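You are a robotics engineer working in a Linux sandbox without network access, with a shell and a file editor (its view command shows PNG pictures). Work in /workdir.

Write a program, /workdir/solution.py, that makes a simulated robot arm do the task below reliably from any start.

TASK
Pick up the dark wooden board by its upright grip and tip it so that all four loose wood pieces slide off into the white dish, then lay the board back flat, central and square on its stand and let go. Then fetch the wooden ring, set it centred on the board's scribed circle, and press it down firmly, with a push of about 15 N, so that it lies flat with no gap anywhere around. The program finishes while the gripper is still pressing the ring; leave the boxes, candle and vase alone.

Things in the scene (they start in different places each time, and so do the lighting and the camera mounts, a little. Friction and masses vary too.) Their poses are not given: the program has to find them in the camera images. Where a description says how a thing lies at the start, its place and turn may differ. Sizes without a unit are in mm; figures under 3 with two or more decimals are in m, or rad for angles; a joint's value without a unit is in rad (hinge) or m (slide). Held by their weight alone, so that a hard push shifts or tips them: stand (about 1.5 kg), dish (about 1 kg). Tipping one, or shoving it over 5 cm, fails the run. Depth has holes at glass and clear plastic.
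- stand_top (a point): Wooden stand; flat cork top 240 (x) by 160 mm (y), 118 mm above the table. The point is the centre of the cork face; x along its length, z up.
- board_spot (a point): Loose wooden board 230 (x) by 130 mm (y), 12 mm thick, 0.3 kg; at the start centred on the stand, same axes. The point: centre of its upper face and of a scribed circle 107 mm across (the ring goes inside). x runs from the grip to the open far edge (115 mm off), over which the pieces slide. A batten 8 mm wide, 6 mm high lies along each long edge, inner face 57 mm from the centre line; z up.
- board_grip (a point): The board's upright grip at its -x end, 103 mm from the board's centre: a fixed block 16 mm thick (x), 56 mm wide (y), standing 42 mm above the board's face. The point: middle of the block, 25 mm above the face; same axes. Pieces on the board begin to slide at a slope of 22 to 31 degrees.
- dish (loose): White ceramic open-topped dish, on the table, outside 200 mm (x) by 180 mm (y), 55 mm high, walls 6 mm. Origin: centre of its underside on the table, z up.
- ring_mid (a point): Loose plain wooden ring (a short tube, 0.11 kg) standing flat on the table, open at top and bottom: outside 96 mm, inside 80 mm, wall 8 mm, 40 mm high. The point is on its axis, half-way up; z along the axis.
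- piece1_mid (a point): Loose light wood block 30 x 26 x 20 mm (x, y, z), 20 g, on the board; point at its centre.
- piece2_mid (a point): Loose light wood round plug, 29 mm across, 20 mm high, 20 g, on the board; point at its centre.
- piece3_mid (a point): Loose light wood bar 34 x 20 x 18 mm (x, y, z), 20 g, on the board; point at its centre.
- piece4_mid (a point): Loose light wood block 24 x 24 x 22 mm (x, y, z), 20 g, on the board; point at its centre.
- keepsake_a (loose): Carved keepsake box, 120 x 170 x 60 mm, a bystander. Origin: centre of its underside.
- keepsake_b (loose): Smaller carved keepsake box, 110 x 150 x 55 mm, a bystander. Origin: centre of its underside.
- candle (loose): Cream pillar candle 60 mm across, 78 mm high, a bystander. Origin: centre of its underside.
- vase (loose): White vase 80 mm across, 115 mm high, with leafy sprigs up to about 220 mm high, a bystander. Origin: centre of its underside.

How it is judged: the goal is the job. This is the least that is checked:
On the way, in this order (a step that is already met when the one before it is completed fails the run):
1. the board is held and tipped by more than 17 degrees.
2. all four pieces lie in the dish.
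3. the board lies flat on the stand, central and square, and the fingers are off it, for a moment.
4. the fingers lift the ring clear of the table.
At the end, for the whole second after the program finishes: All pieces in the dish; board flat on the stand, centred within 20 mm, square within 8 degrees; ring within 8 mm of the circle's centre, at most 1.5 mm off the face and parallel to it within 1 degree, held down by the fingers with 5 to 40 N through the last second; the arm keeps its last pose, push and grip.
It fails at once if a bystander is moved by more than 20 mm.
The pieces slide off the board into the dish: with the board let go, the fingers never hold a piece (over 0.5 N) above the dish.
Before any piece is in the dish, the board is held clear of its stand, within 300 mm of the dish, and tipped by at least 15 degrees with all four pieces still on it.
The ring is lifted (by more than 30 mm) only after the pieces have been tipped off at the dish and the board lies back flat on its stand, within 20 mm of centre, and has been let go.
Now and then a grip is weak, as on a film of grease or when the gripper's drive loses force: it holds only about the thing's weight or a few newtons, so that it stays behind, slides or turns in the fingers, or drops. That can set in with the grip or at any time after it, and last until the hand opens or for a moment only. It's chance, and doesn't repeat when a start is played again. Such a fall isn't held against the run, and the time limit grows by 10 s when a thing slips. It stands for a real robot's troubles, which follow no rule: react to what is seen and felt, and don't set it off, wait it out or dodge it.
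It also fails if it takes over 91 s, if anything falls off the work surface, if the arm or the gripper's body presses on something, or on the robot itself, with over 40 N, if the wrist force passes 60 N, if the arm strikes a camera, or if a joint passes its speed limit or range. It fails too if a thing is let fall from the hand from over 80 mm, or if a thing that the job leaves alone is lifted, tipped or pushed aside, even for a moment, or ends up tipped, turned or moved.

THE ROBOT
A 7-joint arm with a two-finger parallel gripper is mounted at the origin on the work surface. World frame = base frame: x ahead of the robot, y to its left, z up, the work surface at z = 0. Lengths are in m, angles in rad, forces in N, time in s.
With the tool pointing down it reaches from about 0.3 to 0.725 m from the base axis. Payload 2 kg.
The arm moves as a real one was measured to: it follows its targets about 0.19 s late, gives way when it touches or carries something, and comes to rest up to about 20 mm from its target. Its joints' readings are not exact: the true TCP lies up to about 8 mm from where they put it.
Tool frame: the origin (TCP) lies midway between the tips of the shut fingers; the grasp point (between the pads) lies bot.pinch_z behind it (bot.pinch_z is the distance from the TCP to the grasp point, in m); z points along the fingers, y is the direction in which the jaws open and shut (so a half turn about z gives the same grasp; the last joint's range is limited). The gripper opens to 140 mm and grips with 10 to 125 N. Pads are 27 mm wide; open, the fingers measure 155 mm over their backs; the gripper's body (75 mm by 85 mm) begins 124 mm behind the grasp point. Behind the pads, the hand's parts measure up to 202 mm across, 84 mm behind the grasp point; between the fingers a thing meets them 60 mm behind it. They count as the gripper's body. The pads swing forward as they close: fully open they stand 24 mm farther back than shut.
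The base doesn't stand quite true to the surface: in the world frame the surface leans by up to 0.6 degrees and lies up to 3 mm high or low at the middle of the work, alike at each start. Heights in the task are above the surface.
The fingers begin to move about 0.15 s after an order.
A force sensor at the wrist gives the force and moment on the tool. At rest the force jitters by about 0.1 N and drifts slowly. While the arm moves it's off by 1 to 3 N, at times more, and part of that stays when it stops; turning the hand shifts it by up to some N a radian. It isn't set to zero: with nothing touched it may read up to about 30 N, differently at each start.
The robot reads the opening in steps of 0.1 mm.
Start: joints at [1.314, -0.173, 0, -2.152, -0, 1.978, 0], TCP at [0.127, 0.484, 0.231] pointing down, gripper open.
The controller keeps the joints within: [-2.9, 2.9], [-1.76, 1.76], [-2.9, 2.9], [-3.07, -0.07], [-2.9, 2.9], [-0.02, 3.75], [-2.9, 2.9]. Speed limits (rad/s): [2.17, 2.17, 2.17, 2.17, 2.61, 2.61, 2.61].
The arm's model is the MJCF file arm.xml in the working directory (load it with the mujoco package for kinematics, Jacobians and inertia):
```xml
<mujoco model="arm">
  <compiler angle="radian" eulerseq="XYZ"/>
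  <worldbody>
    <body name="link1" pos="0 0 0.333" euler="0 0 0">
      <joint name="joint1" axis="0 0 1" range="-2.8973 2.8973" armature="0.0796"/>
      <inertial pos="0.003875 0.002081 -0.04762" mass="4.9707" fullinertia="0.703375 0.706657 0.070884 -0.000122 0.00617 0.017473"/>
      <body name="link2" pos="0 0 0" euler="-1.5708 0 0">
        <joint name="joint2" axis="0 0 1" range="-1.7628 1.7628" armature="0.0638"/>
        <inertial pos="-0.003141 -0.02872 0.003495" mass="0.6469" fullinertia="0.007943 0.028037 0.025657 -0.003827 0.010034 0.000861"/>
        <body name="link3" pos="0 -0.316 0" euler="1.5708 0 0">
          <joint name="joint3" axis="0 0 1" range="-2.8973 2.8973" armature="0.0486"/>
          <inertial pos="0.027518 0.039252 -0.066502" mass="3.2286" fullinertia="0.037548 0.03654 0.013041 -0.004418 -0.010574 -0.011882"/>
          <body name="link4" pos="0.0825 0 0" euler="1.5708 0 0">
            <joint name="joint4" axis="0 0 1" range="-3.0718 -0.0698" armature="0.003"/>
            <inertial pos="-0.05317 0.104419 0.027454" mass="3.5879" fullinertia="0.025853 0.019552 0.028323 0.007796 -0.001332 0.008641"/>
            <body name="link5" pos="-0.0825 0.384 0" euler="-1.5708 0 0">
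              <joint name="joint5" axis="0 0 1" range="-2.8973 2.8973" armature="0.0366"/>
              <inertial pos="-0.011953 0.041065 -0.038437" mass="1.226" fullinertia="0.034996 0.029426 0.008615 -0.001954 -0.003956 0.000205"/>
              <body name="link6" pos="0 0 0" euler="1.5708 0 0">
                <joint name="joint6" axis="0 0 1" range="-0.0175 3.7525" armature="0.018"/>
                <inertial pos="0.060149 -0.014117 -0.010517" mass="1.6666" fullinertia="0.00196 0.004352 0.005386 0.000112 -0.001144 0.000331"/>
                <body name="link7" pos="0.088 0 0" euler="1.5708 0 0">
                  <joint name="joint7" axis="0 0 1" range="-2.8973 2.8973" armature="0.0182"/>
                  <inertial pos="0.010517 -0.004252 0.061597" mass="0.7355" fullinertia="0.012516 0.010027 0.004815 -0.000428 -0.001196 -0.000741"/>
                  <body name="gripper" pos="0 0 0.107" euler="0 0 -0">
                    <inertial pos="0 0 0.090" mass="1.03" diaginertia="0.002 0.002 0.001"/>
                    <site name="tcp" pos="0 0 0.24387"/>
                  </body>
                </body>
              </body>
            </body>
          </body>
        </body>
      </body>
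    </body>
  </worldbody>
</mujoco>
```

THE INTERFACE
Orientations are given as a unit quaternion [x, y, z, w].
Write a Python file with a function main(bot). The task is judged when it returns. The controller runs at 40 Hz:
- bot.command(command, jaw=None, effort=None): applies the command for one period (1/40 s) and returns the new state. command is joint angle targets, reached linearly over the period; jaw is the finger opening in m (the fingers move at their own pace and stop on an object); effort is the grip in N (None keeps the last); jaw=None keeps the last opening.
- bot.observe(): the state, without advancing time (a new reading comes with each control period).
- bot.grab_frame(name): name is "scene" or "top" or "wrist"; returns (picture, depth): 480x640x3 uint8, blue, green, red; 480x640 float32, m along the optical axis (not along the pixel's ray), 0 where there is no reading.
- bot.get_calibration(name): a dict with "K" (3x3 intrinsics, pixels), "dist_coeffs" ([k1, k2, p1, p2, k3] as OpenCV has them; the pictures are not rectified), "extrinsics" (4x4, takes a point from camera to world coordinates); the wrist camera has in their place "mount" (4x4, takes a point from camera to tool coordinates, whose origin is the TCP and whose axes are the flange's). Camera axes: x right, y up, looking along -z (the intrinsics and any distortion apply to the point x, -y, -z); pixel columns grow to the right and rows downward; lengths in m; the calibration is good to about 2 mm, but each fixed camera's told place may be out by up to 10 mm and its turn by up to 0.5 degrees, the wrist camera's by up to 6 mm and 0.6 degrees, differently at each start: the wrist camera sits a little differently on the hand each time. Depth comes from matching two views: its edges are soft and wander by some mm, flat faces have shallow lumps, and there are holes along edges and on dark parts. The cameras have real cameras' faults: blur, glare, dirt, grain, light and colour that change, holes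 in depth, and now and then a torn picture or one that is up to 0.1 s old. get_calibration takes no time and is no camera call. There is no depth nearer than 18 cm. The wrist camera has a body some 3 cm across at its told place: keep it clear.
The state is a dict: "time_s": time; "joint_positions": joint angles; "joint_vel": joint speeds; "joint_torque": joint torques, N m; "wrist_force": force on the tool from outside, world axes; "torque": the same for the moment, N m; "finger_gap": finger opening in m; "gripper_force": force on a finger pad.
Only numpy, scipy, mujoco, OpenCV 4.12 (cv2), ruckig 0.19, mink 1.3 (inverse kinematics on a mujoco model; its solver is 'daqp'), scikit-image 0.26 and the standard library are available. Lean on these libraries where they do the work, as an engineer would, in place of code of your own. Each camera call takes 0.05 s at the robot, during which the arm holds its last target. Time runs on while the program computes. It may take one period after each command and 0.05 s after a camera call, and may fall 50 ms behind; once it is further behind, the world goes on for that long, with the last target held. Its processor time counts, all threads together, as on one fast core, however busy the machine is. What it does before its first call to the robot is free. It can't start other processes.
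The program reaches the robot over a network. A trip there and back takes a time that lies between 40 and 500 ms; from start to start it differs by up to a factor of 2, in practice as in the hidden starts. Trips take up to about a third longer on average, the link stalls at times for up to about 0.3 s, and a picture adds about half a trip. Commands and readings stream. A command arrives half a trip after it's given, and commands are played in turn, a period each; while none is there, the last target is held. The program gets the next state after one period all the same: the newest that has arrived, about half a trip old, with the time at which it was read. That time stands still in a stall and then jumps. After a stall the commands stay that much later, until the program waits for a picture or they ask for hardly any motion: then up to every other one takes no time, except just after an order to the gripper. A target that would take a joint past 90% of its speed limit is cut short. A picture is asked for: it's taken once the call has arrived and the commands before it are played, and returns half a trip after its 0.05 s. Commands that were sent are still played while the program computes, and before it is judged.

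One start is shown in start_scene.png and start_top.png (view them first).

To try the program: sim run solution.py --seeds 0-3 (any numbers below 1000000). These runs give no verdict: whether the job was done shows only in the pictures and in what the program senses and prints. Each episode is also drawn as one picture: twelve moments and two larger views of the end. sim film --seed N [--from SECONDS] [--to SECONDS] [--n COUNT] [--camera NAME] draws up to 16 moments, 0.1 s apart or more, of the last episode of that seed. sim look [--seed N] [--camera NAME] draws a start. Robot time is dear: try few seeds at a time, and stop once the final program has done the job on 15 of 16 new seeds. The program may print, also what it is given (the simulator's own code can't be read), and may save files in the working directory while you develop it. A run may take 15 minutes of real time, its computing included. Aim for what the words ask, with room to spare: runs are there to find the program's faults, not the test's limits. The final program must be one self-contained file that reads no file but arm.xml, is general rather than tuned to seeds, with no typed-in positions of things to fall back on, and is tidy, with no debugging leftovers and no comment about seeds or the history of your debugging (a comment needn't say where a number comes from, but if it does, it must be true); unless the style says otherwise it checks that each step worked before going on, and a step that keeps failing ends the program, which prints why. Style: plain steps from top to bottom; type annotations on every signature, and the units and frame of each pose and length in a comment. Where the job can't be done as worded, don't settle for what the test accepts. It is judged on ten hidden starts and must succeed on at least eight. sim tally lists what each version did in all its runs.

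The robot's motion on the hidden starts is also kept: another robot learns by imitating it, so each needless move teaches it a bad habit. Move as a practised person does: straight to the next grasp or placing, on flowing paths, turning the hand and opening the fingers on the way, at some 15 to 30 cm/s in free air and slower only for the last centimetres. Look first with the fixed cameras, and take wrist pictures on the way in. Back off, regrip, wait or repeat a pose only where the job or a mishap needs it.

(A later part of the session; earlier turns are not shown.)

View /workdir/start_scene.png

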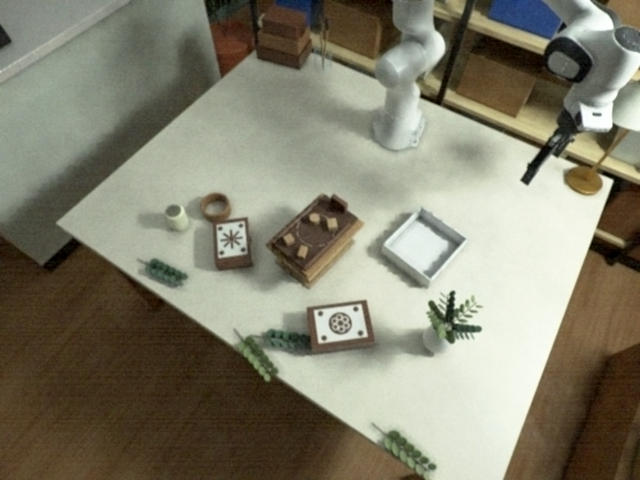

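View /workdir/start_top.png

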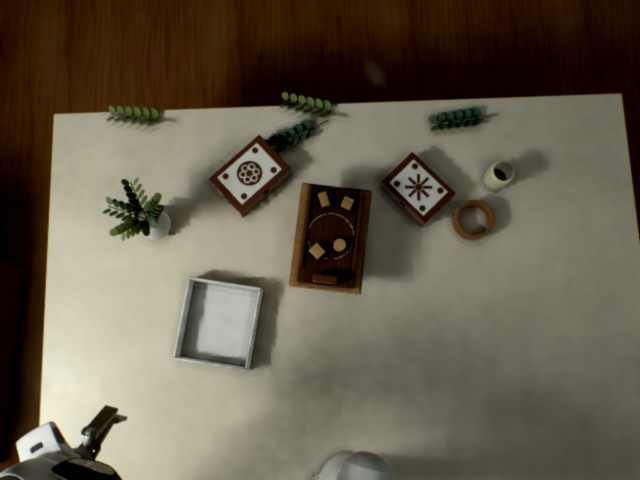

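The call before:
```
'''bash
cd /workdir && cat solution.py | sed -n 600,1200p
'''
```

```text
    shift: Array  # m, takes a place on the maps to where the arm finds it


@dataclass
class Board:
    """The board as last seen."""
    pose: Array
    pieces: Array  # Nx3 points (m, board frame) seen on pieces that lie on it

    def loaded(self) -> bool:
        """Whether any piece lies on it."""
        return len(self.pieces) > 100

    def room(self) -> float:
        """Free length (m) for a finger between the grip and the nearest piece."""
        in_front = np.sort(self.pieces[np.abs(self.pieces[:, 1]) < PAD_HALF_WIDTH + 0.005, 0])
        return float(in_front[5] - GRIP_X - GRIP_HALF[0]) if len(in_front) > 20 else np.inf


def survey(cameras: Cameras) -> Scene:
    """Find the board, the dish and the ring with the first fixed camera that shows them well enough."""
    for camera, enough in ((cameras.top, 0.6), (cameras.top, 0.55), (cameras.side, 0.55), (cameras.top, 0.45)):
        points = camera.points()
        heights = height_map(points)
        scores, poses = zip(spot_board(heights), spot_dish(heights), spot_ring(heights))
        if min(scores) > enough:
            taken = (heights > 0.025) | (wood_map(points, camera.colours) > 0.010)
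            bare = ~binary_dilation(taken, iterations=2)
            return Scene(*poses, map_points(heights, 0.048), camera, bare, np.zeros(3))
    raise Failure(f"cannot see all of board, dish and ring (match scores {np.round(scores, 2)})")


def detour(start: Array, end: Array) -> list[Array]:
    """Tool poses that lead from start to end, over everything unless the two are close."""
    if apart(start, end) < 0.04:
        return [end]
    rise, fall = max(0.0, CLEAR_HEIGHT - start[2, 3]), max(0.0, CLEAR_HEIGHT - end[2, 3])
    return [raised(start, 0.6 * rise), raised(start, rise), raised(end, fall), raised(end, 0.6 * fall), end]


def choose_yaw(arm: Arm, scene: Scene, thing: Array, radius: float, yaws: Array) -> float:
    """The one of some tool yaws (rad, world) that needs least turning and keeps the hand clear.

    thing is the pose of what is to be gripped, radius (m) its size.
    """
    def cost(yaw: float) -> float:
        x, y, z = local(upright(thing[:3, 3], yaw), scene.tall).T
        fingers = outside_box(x, y, (0.02, radius + 0.03))
        hand = outside_box(x + 0.01, y, (0.05, 0.102))
        clearance = np.where(z > 0.07, hand, fingers)[np.hypot(x, y) > radius + 0.015].min()
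        wrist_turn = yaw - np.arctan2(thing[1, 3], thing[0, 3])
        return (0.1 * abs(yaw - yaw_of(arm.target)) + 20.0 * max(0.0, 0.035 - clearance)
                + 3.0 * max(0.0, abs(wrist_turn) - 2.5))

    return float(min(yaws, key=cost))


def let_go(arm: Arm, scene: Scene, opening: float) -> None:
    """After a slip, open to an opening (m); a thing still held aloft is set down first."""
    carrying = arm.lift > 0.0
    arm.trimming, arm.lift = False, 0.0
    arm.hold(0.3)
    if carrying and arm.gap() > arm.width - arm.slack - 0.008:
        drop = max(0.001, arm.target[2, 3] - scene.shift[2])
        arm.move([raised(arm.target, -drop)], 0.08, arm.feels(6.0))
    if np.linalg.norm(arm.pose()[:3, 3] - arm.target[:3, 3]) > 0.01:
        arm.move([arm.pose()], NEAR_SPEED)
    arm.release(opening)
    arm.trimming = True


# ------------------------------------------------------------------------------ the board

def board_grasp(board: Array) -> Array:
    """Tool pose that holds the grip of a board at this pose by its broad faces."""
    return board @ downward((GRIP_X, 0.0, BOARD_TCP_HEIGHT), np.pi / 2)


def lies_home(board: Array, home: Array, distance: float = 0.012, angle: float = 0.07) -> bool:
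    """Whether a board pose is flat on the stand, within a distance (m) and angle (rad) of home."""
    offset = relative(home, board)
    return bool(apart(board, home) < distance and abs(yaw_of(offset)) < angle
                and abs(offset[2, 3]) < 0.005 and lean_of(offset) < np.radians(2))


def describe_board(points: Array, pose: Array) -> Board:
    """What wrist points (m, world) show on the board at this pose."""
    seen = local(pose, points)
    x, y, z = seen.T
    return Board(pose, seen[(outside_box(x - 0.012, y, (0.100, 0.053)) < 0) & (np.abs(z - 0.024) < 0.012)])


def view_board(arm: Arm, wrist: Camera, guess: Array, align: bool = False) -> Board:
    """The board as the wrist camera sees it from here, near a guessed pose."""
    for _ in range(3):
        points = look(arm, wrist, align)[0]
        pose = fit_board(points, guess)
        if pose is not None:
            return describe_board(points, pose)
    raise Slip("the wrist camera cannot make out the board on its stand")


def reach_for_board(arm: Arm, wrist: Camera, scene: Scene) -> Board:
    """Go over the board's grip, and correct the whole scene by the wrist camera's view of it."""
    arm.jaw = BOARD_JAW
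    hover = raised(board_grasp(scene.home), VIEW_HEIGHT)
    arm.move([raised(hover, 0.035), hover], FREE_SPEED)
    board = view_board(arm, wrist, scene.home, align=True)
    scene.shift = board.pose[:3, 3] - scene.home[:3, 3]
    scene.home, scene.tall = board.pose, scene.tall + scene.shift
    scene.dish, scene.ring = pose_of(scene.shift) @ scene.dish, pose_of(scene.shift) @ scene.ring
    return board


def return_to_board(arm: Arm, wrist: Camera, scene: Scene) -> Board:
    """Draw the open fingers back, go over the grip of the board on its stand and look at it."""
    arm.trimming = True
    arm.move([backed(arm.target, 0.05), backed(arm.target, 0.08),
              raised(board_grasp(scene.home), VIEW_HEIGHT)], CARRY_SPEED)
    return view_board(arm, wrist, scene.home)


def choose_board_grasp(board: Board) -> tuple[Array, float, float]:
    """Tool pose, width gripped (m) and opening on the way in (m) for the board's grip.

    The broad faces are taken, the inner finger going midway between the grip and the nearest
    piece, or staying above a very near one. Where a fallen board puts that out of reach, the
    grip's ends are taken, which lets the hand lean.
    """
    def reachable(grasp: Array) -> bool:
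        level = upright(board.pose[:3, 3], yaw_of(board.pose))
        return in_reach(grasp) and in_reach(level @ relative(board.pose, grasp))

    grasp = backed(board_grasp(board.pose), 0.012 if board.room() < 0.016 else 0.0)
    if reachable(grasp):
        opening = np.clip(2 * GRIP_HALF[0] + board.room() - FINGER_THICKNESS, 0.028, BOARD_JAW)
        return grasp, 2 * GRIP_HALF[0], float(opening)
    for lean in np.radians(np.arange(0, 51, 5)):
        grasp = board.pose @ pose_of((GRIP_X, 0.0, 0.028), (0.0, lean, 0.0)) @ downward((0, 0, -0.014), 0.0)
        if reachable(grasp):
            return grasp, 2 * GRIP_HALF[1], 2 * GRIP_HALF[1] + 0.02
    raise Failure("the board lies too near the robot's base")


def take_board(arm: Arm, board: Board) -> Array:
    """Go down and grip the board. Returns its pose in the tool frame."""
    grasp, width, opening = choose_board_grasp(board)
    path = [grasp]
    if np.linalg.norm(grasp[:3, 3] - arm.target[:3, 3]) > 0.015:
        arm.jaw = opening
        path = [*detour(arm.target, backed(grasp, 0.045)), backed(grasp, 0.03), grasp]
    arm.trimming = True
    speed = NEAR_SPEED if apart(arm.target, grasp) < 0.04 else CARRY_SPEED
    if not arm.move(path, speed, arm.feels(BUMP), land=True):
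        raise Slip("the hand met something on its way to the board's grip")
    arm.arrive(0.005)
    if not arm.grip(width, BOARD_EFFORT):
        raise Slip("the fingers got no firm hold of the board's grip")
    arm.carry(BOARD_WEIGHT + PIECES_WEIGHT * board.loaded(), board.pose[:3, 3])
    return relative(grasp, board.pose)


def lifting(board: Array, home: Array) -> list[Array]:
    """Board poses that take it straight up from a pose, to level and higher than its stand."""
    rise = max(0.0, home[2, 3] - board[2, 3]) + BOARD_LIFT
    return [raised(board, rise - 0.4 * BOARD_LIFT), upright(raised(board, rise + 0.005)[:3, 3], yaw_of(board))]


def pouring(scene: Scene, heading: float, tilt: float, height: float) -> Array:
    """Board pose with its open edge at a height (m) over the dish; heading and tilt in rad."""
    return (upright(scene.dish[:3, 3], heading) @ pose_of((-0.03, 0.0, height), (0.0, tilt, 0.0))
            @ pose_of((-BOARD_HALF[0], 0.0, 0.0)))


def choose_heading(scene: Scene) -> float:
    """Heading (rad, world) to pour along: little travel and turning, in reach, clear of things."""
    def cost(heading: float) -> float:
        board = pouring(scene, heading, 0.0, 0.0)
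        hand = board_grasp(board)
        x, y, _ = local(board, scene.tall[scene.tall[:, 2] > 0.09]).T
        clearance = outside_box(x, y, BOARD_HALF).min()
        wrist_turn = heading + np.pi / 2 - np.arctan2(hand[1, 3], hand[0, 3])
        return (apart(hand, board_grasp(scene.home)) + 0.25 * abs(heading - yaw_of(scene.home))
                + 0.10 * abs(np.sin(2 * (heading - yaw_of(scene.dish))))
                + 20.0 * max(0.0, 0.05 - clearance)
                + 10.0 * max(0.0, LEAST_REACH + 0.02 - np.linalg.norm(hand[:2, 3]))
                + 3.0 * max(0.0, abs(wrist_turn) - 2.3))

    return float(min(np.radians(np.arange(-70, 71, 5)), key=cost))


def pour(arm: Arm, wrist: Camera, scene: Scene, held: Array) -> Array:
    """Carry the board to the dish and tip it till it is empty; stop early if the grip weakens.

    held is the board's pose in the tool frame; the same is returned, as last measured.
    """
    def trouble() -> bool:
        untipped = lean_of(arm.target @ held) < np.radians(10)
        return not arm.holds() or (untipped and not arm.firm())

    heading = choose_heading(scene)
    high = scene.home[2, 3] - scene.dish[2, 3] + BOARD_LIFT
    path = [*lifting(arm.target @ held, scene.home),
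            pouring(scene, heading, 0.0, high), pouring(scene, heading, np.radians(10), 0.11),
            pouring(scene, heading, np.radians(18), POUR_HEIGHT + 0.003)]
    arm.trimming = True
    for tilt in POUR_TILTS:
        path.append(pouring(scene, heading, tilt, POUR_HEIGHT))
        tools = [pose @ np.linalg.inv(held) for pose in path]
        if not arm.move(tools, CARRY_SPEED, trouble, lever=0.5) or arm.hold(0.5, trouble):
            if not arm.holds():
                raise Slip("the board slipped out of the fingers")
            print("the grip on the board is weak")
            return held
        points, tool = look(arm, wrist)
        pose = fit_board(points, tool @ held)
        if pose is not None:
            held = relative(tool, pose)
            if not describe_board(points, pose).loaded():
                arm.carry(BOARD_WEIGHT, pose[:3, 3])
                return held
        path = []
    raise Failure("the board is not seen to be empty even at its steepest")


def lay_board(arm: Arm, scene: Scene, held: Array, way: list[Array]) -> None:
    """Take the board past some poses of it (way), lay it on the stand and start to open.

    held is the board's pose in the tool frame.
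    """
    last = way[-1] if way else arm.target @ held
    if apart(last, scene.home) > 0.02:
        way = [*way, upright((*last[:2, 3], scene.home[2, 3] + BOARD_LIFT), yaw_of(last)),
               raised(scene.home, BOARD_LIFT + 0.005), raised(scene.home, 0.025)]
    tools = [pose @ np.linalg.inv(held) for pose in (*way, raised(scene.home, -0.002))]
    arm.trimming = True
    if not arm.move(tools, CARRY_SPEED, lambda: not arm.holds(), land=True):
        raise Slip("the board slipped out of the fingers")
    arm.trimming, arm.lift = False, 0.0
    arm.hold(0.6, lambda: arm.pose()[2, 3] < arm.target[2, 3] + 0.006)
    arm.jaw = arm.width + 0.016
    arm.hold(3 * PERIOD)


def find_board(arm: Arm, wrist: Camera, scene: Scene) -> Board:
    """After a slip, let go, rise and look for the board."""
    let_go(arm, scene, max(arm.width + 0.016, arm.gap()))
    spot, usual = arm.target[:2, 3], board_grasp(scene.home)
    outward = spot / np.linalg.norm(spot)
    views = [downward((*spot + reach * outward, height), yaw_of(arm.target))
             for reach, height in ((0.08, 0.26), (0.04, 0.36))]
    if apart(usual, arm.target) < 0.10:
        views.insert(0, raised(usual, VIEW_HEIGHT))
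    for view in views:
        arm.move([raised(arm.target, max(0.005, view[2, 3] - arm.target[2, 3])), view], FREE_SPEED)
        points = look(arm, wrist)[0]
        pose = search_board(points)
        if pose is not None:
            if lean_of(pose) > np.radians(45) or abs(yaw_of(pose)) > np.radians(110):
                raise Failure("the board fell so that its grip cannot be reached")
            return describe_board(points, pose)
    raise Failure("the board fell and is not to be seen face up")


def map_places(scene: Scene) -> Array:
    """World x and y (m) of every map cell."""
    return MAP_CORNER + (np.moveaxis(np.indices(MAP_SHAPE), 0, -1) + 0.5) * CELL + scene.shift[:2]


def find_pieces(camera: Camera, scene: Scene) -> tuple[float, list[Array]]:
    """Area (m^2) of wood that a fixed camera sees in the dish, and poses of pieces on the table."""
    points = camera.points()
    wood = wood_map(points, camera.colours)
    places = map_places(scene)
    x, y = np.moveaxis((places - scene.dish[:2, 3]) @ scene.dish[:2, :2], -1, 0)
    in_dish = outside_box(x, y, DISH_HALF) < 0.005
    by_ring = np.linalg.norm(places - scene.ring[:2, 3], axis=-1) < RING_RADIUS + 0.01
    blobs, count = label(binary_opening((np.abs(wood - 0.027) < 0.015) & scene.bare & ~in_dish & ~by_ring))
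    strays = [upright((*places[blobs == k].mean(0), scene.shift[2]), 0.0)
              for k in range(1, count + 1) if 12 <= np.sum(blobs == k) <= 160]
    return float(np.sum(in_dish & (wood < DISH_HEIGHT)) * CELL ** 2), strays


def around_dish(scene: Scene, start: Array, end: Array) -> Array:
    """A place (m, world x and y) to go by between two poses so as not to pass over the dish."""
    def cost(via: Array) -> float:
        route = np.vstack([np.linspace(start[:2, 3], via, 20), np.linspace(via, end[:2, 3], 20)])
        clearance = outside_box(*((route - scene.dish[:2, 3]) @ scene.dish[:2, :2]).T, DISH_HALF)
        radius = np.linalg.norm(via)
        return (np.linalg.norm(np.diff(route, axis=0), axis=1).sum()
                + 5.0 * np.maximum(0.0, 0.05 - clearance).sum()
                + 20.0 * max(0.0, LEAST_REACH + 0.02 - radius, radius - 0.70))

    angles = np.radians(np.arange(0, 360, 15))
    vias = scene.dish[:2, 3] + 0.22 * np.c_[np.cos(angles), np.sin(angles)]
    return min([(start[:2, 3] + end[:2, 3]) / 2, *vias], key=cost)


def piece_grasp(arm: Arm, scene: Scene, piece: Array, yaws: Array) -> Array:
    """Tool pose that holds a piece on the table: at one of some yaws (rad), or leaning if near the base."""
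    short = LEAST_REACH + 0.005 - np.linalg.norm(piece[:2, 3])
    if short <= 0.0:
        return downward(raised(piece, 0.006)[:3, 3], choose_yaw(arm, scene, piece, 0.01, yaws))
    return (upright(raised(piece, 0.008)[:3, 3], np.arctan2(piece[1, 3], piece[0, 3]))
            @ pose_of(turn=(0.0, np.arcsin(short / HAND_LENGTH), 0.0)) @ downward((0.0, 0.0, 0.0), 0.0))


def fetch_piece(arm: Arm, wrist: Camera, scene: Scene, board: Board, piece: Array) -> None:
    """Put a piece that fell on the table (its rough pose) back on the board, if it is there."""
    arm.trimming = True
    hover = raised(piece_grasp(arm, scene, piece, np.radians(np.arange(-90, 181, 10))), VIEW_HEIGHT + 0.02)
    arm.move(detour(arm.target, hover), FREE_SPEED)
    arm.jaw = PIECE_JAW
    points = above_table(look(arm, wrist)[0])
    top = points[(np.linalg.norm(points[:, :2] - piece[:2, 3], axis=1) < 0.045)
                 & (np.abs(points[:, 2] - 0.026) < 0.012)]
    if len(top) < 60:  # nothing there after all
        scene.bare &= np.linalg.norm(map_places(scene) - piece[:2, 3], axis=-1) > 0.045
        return
    top = top[np.abs(top[:, 2] - np.median(top[:, 2])) < 0.004]
    centre, sides, degrees = cv2.minAreaRect(top[:, :2].astype(np.float32))
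    along = np.radians(degrees + (90.0 if sides[1] > sides[0] else 0.0))
    in_row = max(sides) > 0.045  # several side by side: take the one at the end, across the row
    piece = upright((*centre, piece[2, 3]), along) @ pose_of((in_row * (max(sides) / 2 - 0.013), 0.0, 0.0))
    grasp = piece_grasp(arm, scene, piece, along + np.arange(-4, 5, 1 + in_row) * np.pi / 2)
    if not (arm.move([raised(grasp, 0.05), grasp], NEAR_SPEED, arm.feels(BUMP), land=True)
            and arm.grip(0.030, PIECE_EFFORT, slack=0.013)):
        let_go(arm, scene, PIECE_JAW)
        return

    slots = [np.array([x, y, 0.02]) for x in (0.0, 0.04, -0.04, 0.08) for y in (0.02, -0.02)]
    slot = max(slots, key=lambda at: np.linalg.norm(board.pieces - at, axis=1).min(initial=0.06))
    drop = board.pose @ downward((*slot[:2], 0.012), 0.0 if abs(yaw_of(grasp)) < 0.8 else np.pi / 2)
    path = detour(grasp, drop)
    path.insert(2, downward((*around_dish(scene, grasp, drop), CLEAR_HEIGHT), yaw_of(drop)))
    arm.trimming = True
    if arm.move(path, FREE_SPEED, lambda: not arm.holds(), land=True):
        arm.arrive(0.005)
    arm.release(max(arm.gap() + 0.014, 0.03))
    board.pieces = np.vstack([board.pieces, slot])


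def gather_strays(arm: Arm, wrist: Camera, scene: Scene, board: Board, strays: list[Array]) -> Board:
    """Put the pieces that lie on the table (poses) back on the board, and look at it again."""
    for _ in range(BOARD_TRIES):
        if not strays:
            return return_to_board(arm, wrist, scene)
        print(f"fetching a piece from the table at {np.round(strays[0][:2, 3], 2)}")
        fetch_piece(arm, wrist, scene, board, strays[0])
        strays = find_pieces(scene.camera, scene)[1]
    raise Failure("a piece that fell on the table cannot be picked up")


def release_board(arm: Arm, wrist: Camera, scene: Scene) -> Board:
    """Let go of the board on its stand and see how it lies."""
    arm.release(arm.width + 0.016)
    if arm.width == 2 * GRIP_HALF[0]:
        return view_board(arm, wrist, scene.home)
    return return_to_board(arm, wrist, scene)  # from the grip's ends the camera sees too little of it


def empty_board(arm: Arm, cameras: Cameras, scene: Scene, board: Board) -> Board:
    """Tip the board's pieces into the dish and lay it back on its stand.

    A board that fell is first laid on the stand again, and pieces that fell are put back on it.
    """
    for _ in range(BOARD_TRIES):
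        try:
            on_stand = lies_home(board.pose, scene.home, 0.03, 0.2)
            held = take_board(arm, board)
            if board.loaded() and on_stand:
                held = pour(arm, cameras.wrist, scene, held)
                lay_board(arm, scene, held, [])
            else:
                lay_board(arm, scene, held, lifting(board.pose, scene.home))
            if not on_stand:  # its fall may have moved the dish
                score, dish = spot_dish(height_map(scene.camera.points()))
                scene.dish = pose_of(scene.shift) @ dish if score > 0.6 else scene.dish
            wood_in_dish, strays = find_pieces(scene.camera, scene)
            board = release_board(arm, cameras.wrist, scene)
            if strays:
                board = gather_strays(arm, cameras.wrist, scene, board, strays)
        except Slip as slip:
            print(slip)
            board = find_board(arm, cameras.wrist, scene)
            continue
        if not board.loaded() and lies_home(board.pose, scene.home):
            if wood_in_dish < 0.0005 and find_pieces(cameras.side, scene)[0] < 0.0003:
                raise Failure("the board is empty, but the pieces are not seen in the dish")
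            return board
    raise Failure("the board could not be emptied and laid back on its stand")


# ------------------------------------------------------------------------------ the ring

def ring_grasp(ring: Array, yaw: float) -> Array:
    """Tool pose that holds a ring at this pose across its outside, at a yaw (rad, world)."""
    return ring @ downward((0.0, 0.0, RING_TCP_HEIGHT), yaw - yaw_of(ring))


def reach_for_ring(arm: Arm, wrist: Camera, scene: Scene) -> Array:
    """Go over the ring, opening the fingers on the way, and look at it. Returns the grasp pose."""
    def open_when_clear() -> bool:
        if arm.pose()[2, 3] > scene.home[2, 3] + GRIP_HEIGHT:
            arm.jaw = RING_JAW
        return False

    yaw = choose_yaw(arm, scene, scene.ring, RING_RADIUS,
                     yaw_of(arm.target) + np.radians(np.arange(-120, 121, 10)))
    arm.trimming = True
    arm.move(detour(arm.target, raised(ring_grasp(scene.ring, yaw), VIEW_HEIGHT)), FREE_SPEED, open_when_clear)
    for _ in range(3):
        ring = fit_rim(look(arm, wrist)[0], scene.ring)
        if ring is not None:
            scene.ring = ring
            return ring_grasp(ring, yaw)
    raise Slip("the wrist camera cannot make out the ring")


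def take_ring(arm: Arm, scene: Scene, grasp: Array) -> None:
    """Go down to the grasp pose and grip the ring."""
    if not arm.move([backed(grasp, 0.04), grasp], NEAR_SPEED, arm.feels(BUMP), land=True):
        raise Slip("the hand met something on its way to the ring")
    arm.arrive(0.006)
    if not arm.grip(2 * RING_RADIUS, RING_EFFORT):
        raise Slip("the fingers got no firm hold of the ring")
    arm.carry(RING_WEIGHT, scene.ring[:3, 3])


def view_ring_and_board(arm: Arm, wrist: Camera, held: Array, board: Array) -> tuple[Array, Array]:
    """The ring's pose in the tool frame and the board's in the world, from guesses of both."""
    for _ in range(3):
        points, tool = look(arm, wrist)
        ring = fit_rim(points, tool @ held)
        seen = fit_board(points[np.hypot(*local(tool @ held, points).T[:2]) > RING_RADIUS + 0.004], board)
        if ring is not None and seen is not None:
            return relative(tool, ring), seen
    raise Slip("the ring is not seen in the fingers over the board")


def bring_ring(arm: Arm, wrist: Camera, scene: Scene, board: Array) -> tuple[Array, Array]:
    """Carry the ring over the circle. Returns its pose in the tool frame, and the board's pose."""
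    def trouble() -> bool:
        return not arm.holds() or (arm.pose()[2, 3] < start[2, 3] + 0.02 and not arm.firm())

    start, arm.trimming = arm.target, True
    hover = raised(ring_grasp(board, yaw_of(start)), 0.025)
    rise = hover[2, 3] + 0.05 - start[2, 3]
    if rise < 0.11:  # the ring is on the board already
        path = [raised(start, 0.025), hover]
    else:  # up, keeping out from under the stand's overhanging top, and across
        place = local(scene.home, start[:3, 3])[:2]
        away = place - np.clip(place, -np.array(STAND_HALF), STAND_HALF)
        away *= max(0.0, (RING_RADIUS + 0.025) / (np.linalg.norm(away) + 1e-6) - 1.0)
        clear = pose_of(scene.home[:3, :2] @ away) @ start
        path = [*(raised(clear, share * rise) for share in (0.1, 0.7, 1.0)), raised(hover, 0.05), hover]
    if not arm.move(path, FREE_SPEED, trouble):
        raise Slip("the grip on the ring is weak or lost")
    return view_ring_and_board(arm, wrist, relative(start, scene.ring), board)


def press_ring(arm: Arm, wrist: Camera, held: Array, board: Array) -> Array:
    """Set the ring (held: its pose in the tool frame) on the circle and push on it.

    Returns the board's pose as seen under the push.
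    """
    def push() -> float:
        return float(arm.state["wrist_force"][2] - unloaded)

    def check_grip() -> None:
        if not (arm.holds() and arm.firm()) or arm.pose()[2, 3] < seat[2, 3] - 0.005:
            raise Slip("the grip on the ring does not bear the push")

    unloaded = arm.state["wrist_force"][2] + RING_WEIGHT  # N, the reading with nothing held
    for _ in range(RING_TRIES):
        yaw = yaw_of(relative(board, arm.target @ held))
        seat = board @ upright((0.0, 0.0, 0.0), yaw) @ np.linalg.inv(held)
        arm.move([raised(seat, 0.012), seat], NEAR_SPEED, land=True)
        arm.trimming, arm.lift_point = False, held[:3, 3]
        extra = 0.0  # N, makes up for what the arm's friction takes from the push
        for elapsed in np.arange(0.0, 1.5, PERIOD):
            if elapsed > 0.9:
                extra += 1.5 * PERIOD * (PUSH - push())
            arm.lift = -(PUSH * min(1.0, elapsed / 0.6) + extra)
            arm.step(seat)
            check_grip()
        held, board = view_ring_and_board(arm, wrist, held, board)
        arm.hold(2 * PERIOD)
        check_grip()
        offset = relative(board, arm.pose() @ held)
        off_centre = np.linalg.norm(offset[:2, 3])
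        print(f"ring {1e3 * off_centre:.1f} mm off centre, {1e3 * offset[2, 3]:.1f} mm off the face, "
              f"leaning {np.degrees(lean_of(offset)):.1f} degrees, pushed with {push():.1f} N")
        if (off_centre < 0.005 and offset[2, 3] < 0.001 and lean_of(offset) < np.radians(0.8)
                and abs(push() - PUSH) < 5.0):
            return board
        arm.trimming, arm.lift = True, RING_WEIGHT
        arm.move([raised(seat, 0.015)], NEAR_SPEED)
    raise Slip("the ring does not sit flat and central")


def find_ring(arm: Arm, cameras: Cameras, scene: Scene) -> Array:
    """After a slip, let go, rise and look for the ring. Returns its rough pose."""
    let_go(arm, scene, RING_JAW)
    rise = np.clip(CLEAR_HEIGHT - arm.target[2, 3], 0.005, VIEW_HEIGHT)
    arm.move([downward(raised(arm.target, rise)[:3, 3], yaw_of(arm.target))], FREE_SPEED)
    for camera in 3 * (cameras.wrist, cameras.top, cameras.side):
        by_wrist = camera is cameras.wrist
        score, ring = spot_ring(height_map(look(arm, camera)[0] if by_wrist else camera.points()))
        if score > 0.6:
            return raised(ring, scene.shift[2]) if by_wrist else pose_of(scene.shift) @ ring
    raise Failure("the ring fell and is not to be seen standing anywhere")


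def seat_ring(arm: Arm, cameras: Cameras, scene: Scene, board: Array) -> Array:
    """Fetch the ring and press it on the board at this pose. Returns the board's pose as last seen."""
    for _ in range(RING_TRIES):
        try:
            take_ring(arm, scene, reach_for_ring(arm, cameras.wrist, scene))
            held, board = bring_ring(arm, cameras.wrist, scene, board)
            return press_ring(arm, cameras.wrist, held, board)
        except Slip as slip:
            print(slip)
            scene.ring = find_ring(arm, cameras, scene)
    raise Failure("the ring could not be pressed on the board")


# ------------------------------------------------------------------------------ the job

def main(bot: Any) -> None:
    """Do the job, ending with the arm pushing on the ring; if a step fails, print why and stop."""
    cameras = Cameras(*(Camera(bot, name) for name in ("top", "scene", "wrist")))
    arm = Arm(bot)
    try:
        scene = survey(cameras)
        board = reach_for_board(arm, cameras.wrist, scene)
        board = empty_board(arm, cameras, scene, board)
        board_pose = seat_ring(arm, cameras, scene, board.pose)
        if not lies_home(board_pose, scene.home, 0.018, 0.12):
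            raise Failure("the ring is pressed down, but the board has moved on its stand")
        print("done")
    except (Failure, Slip) as failure:
        print(f"stopped: {failure}")
```

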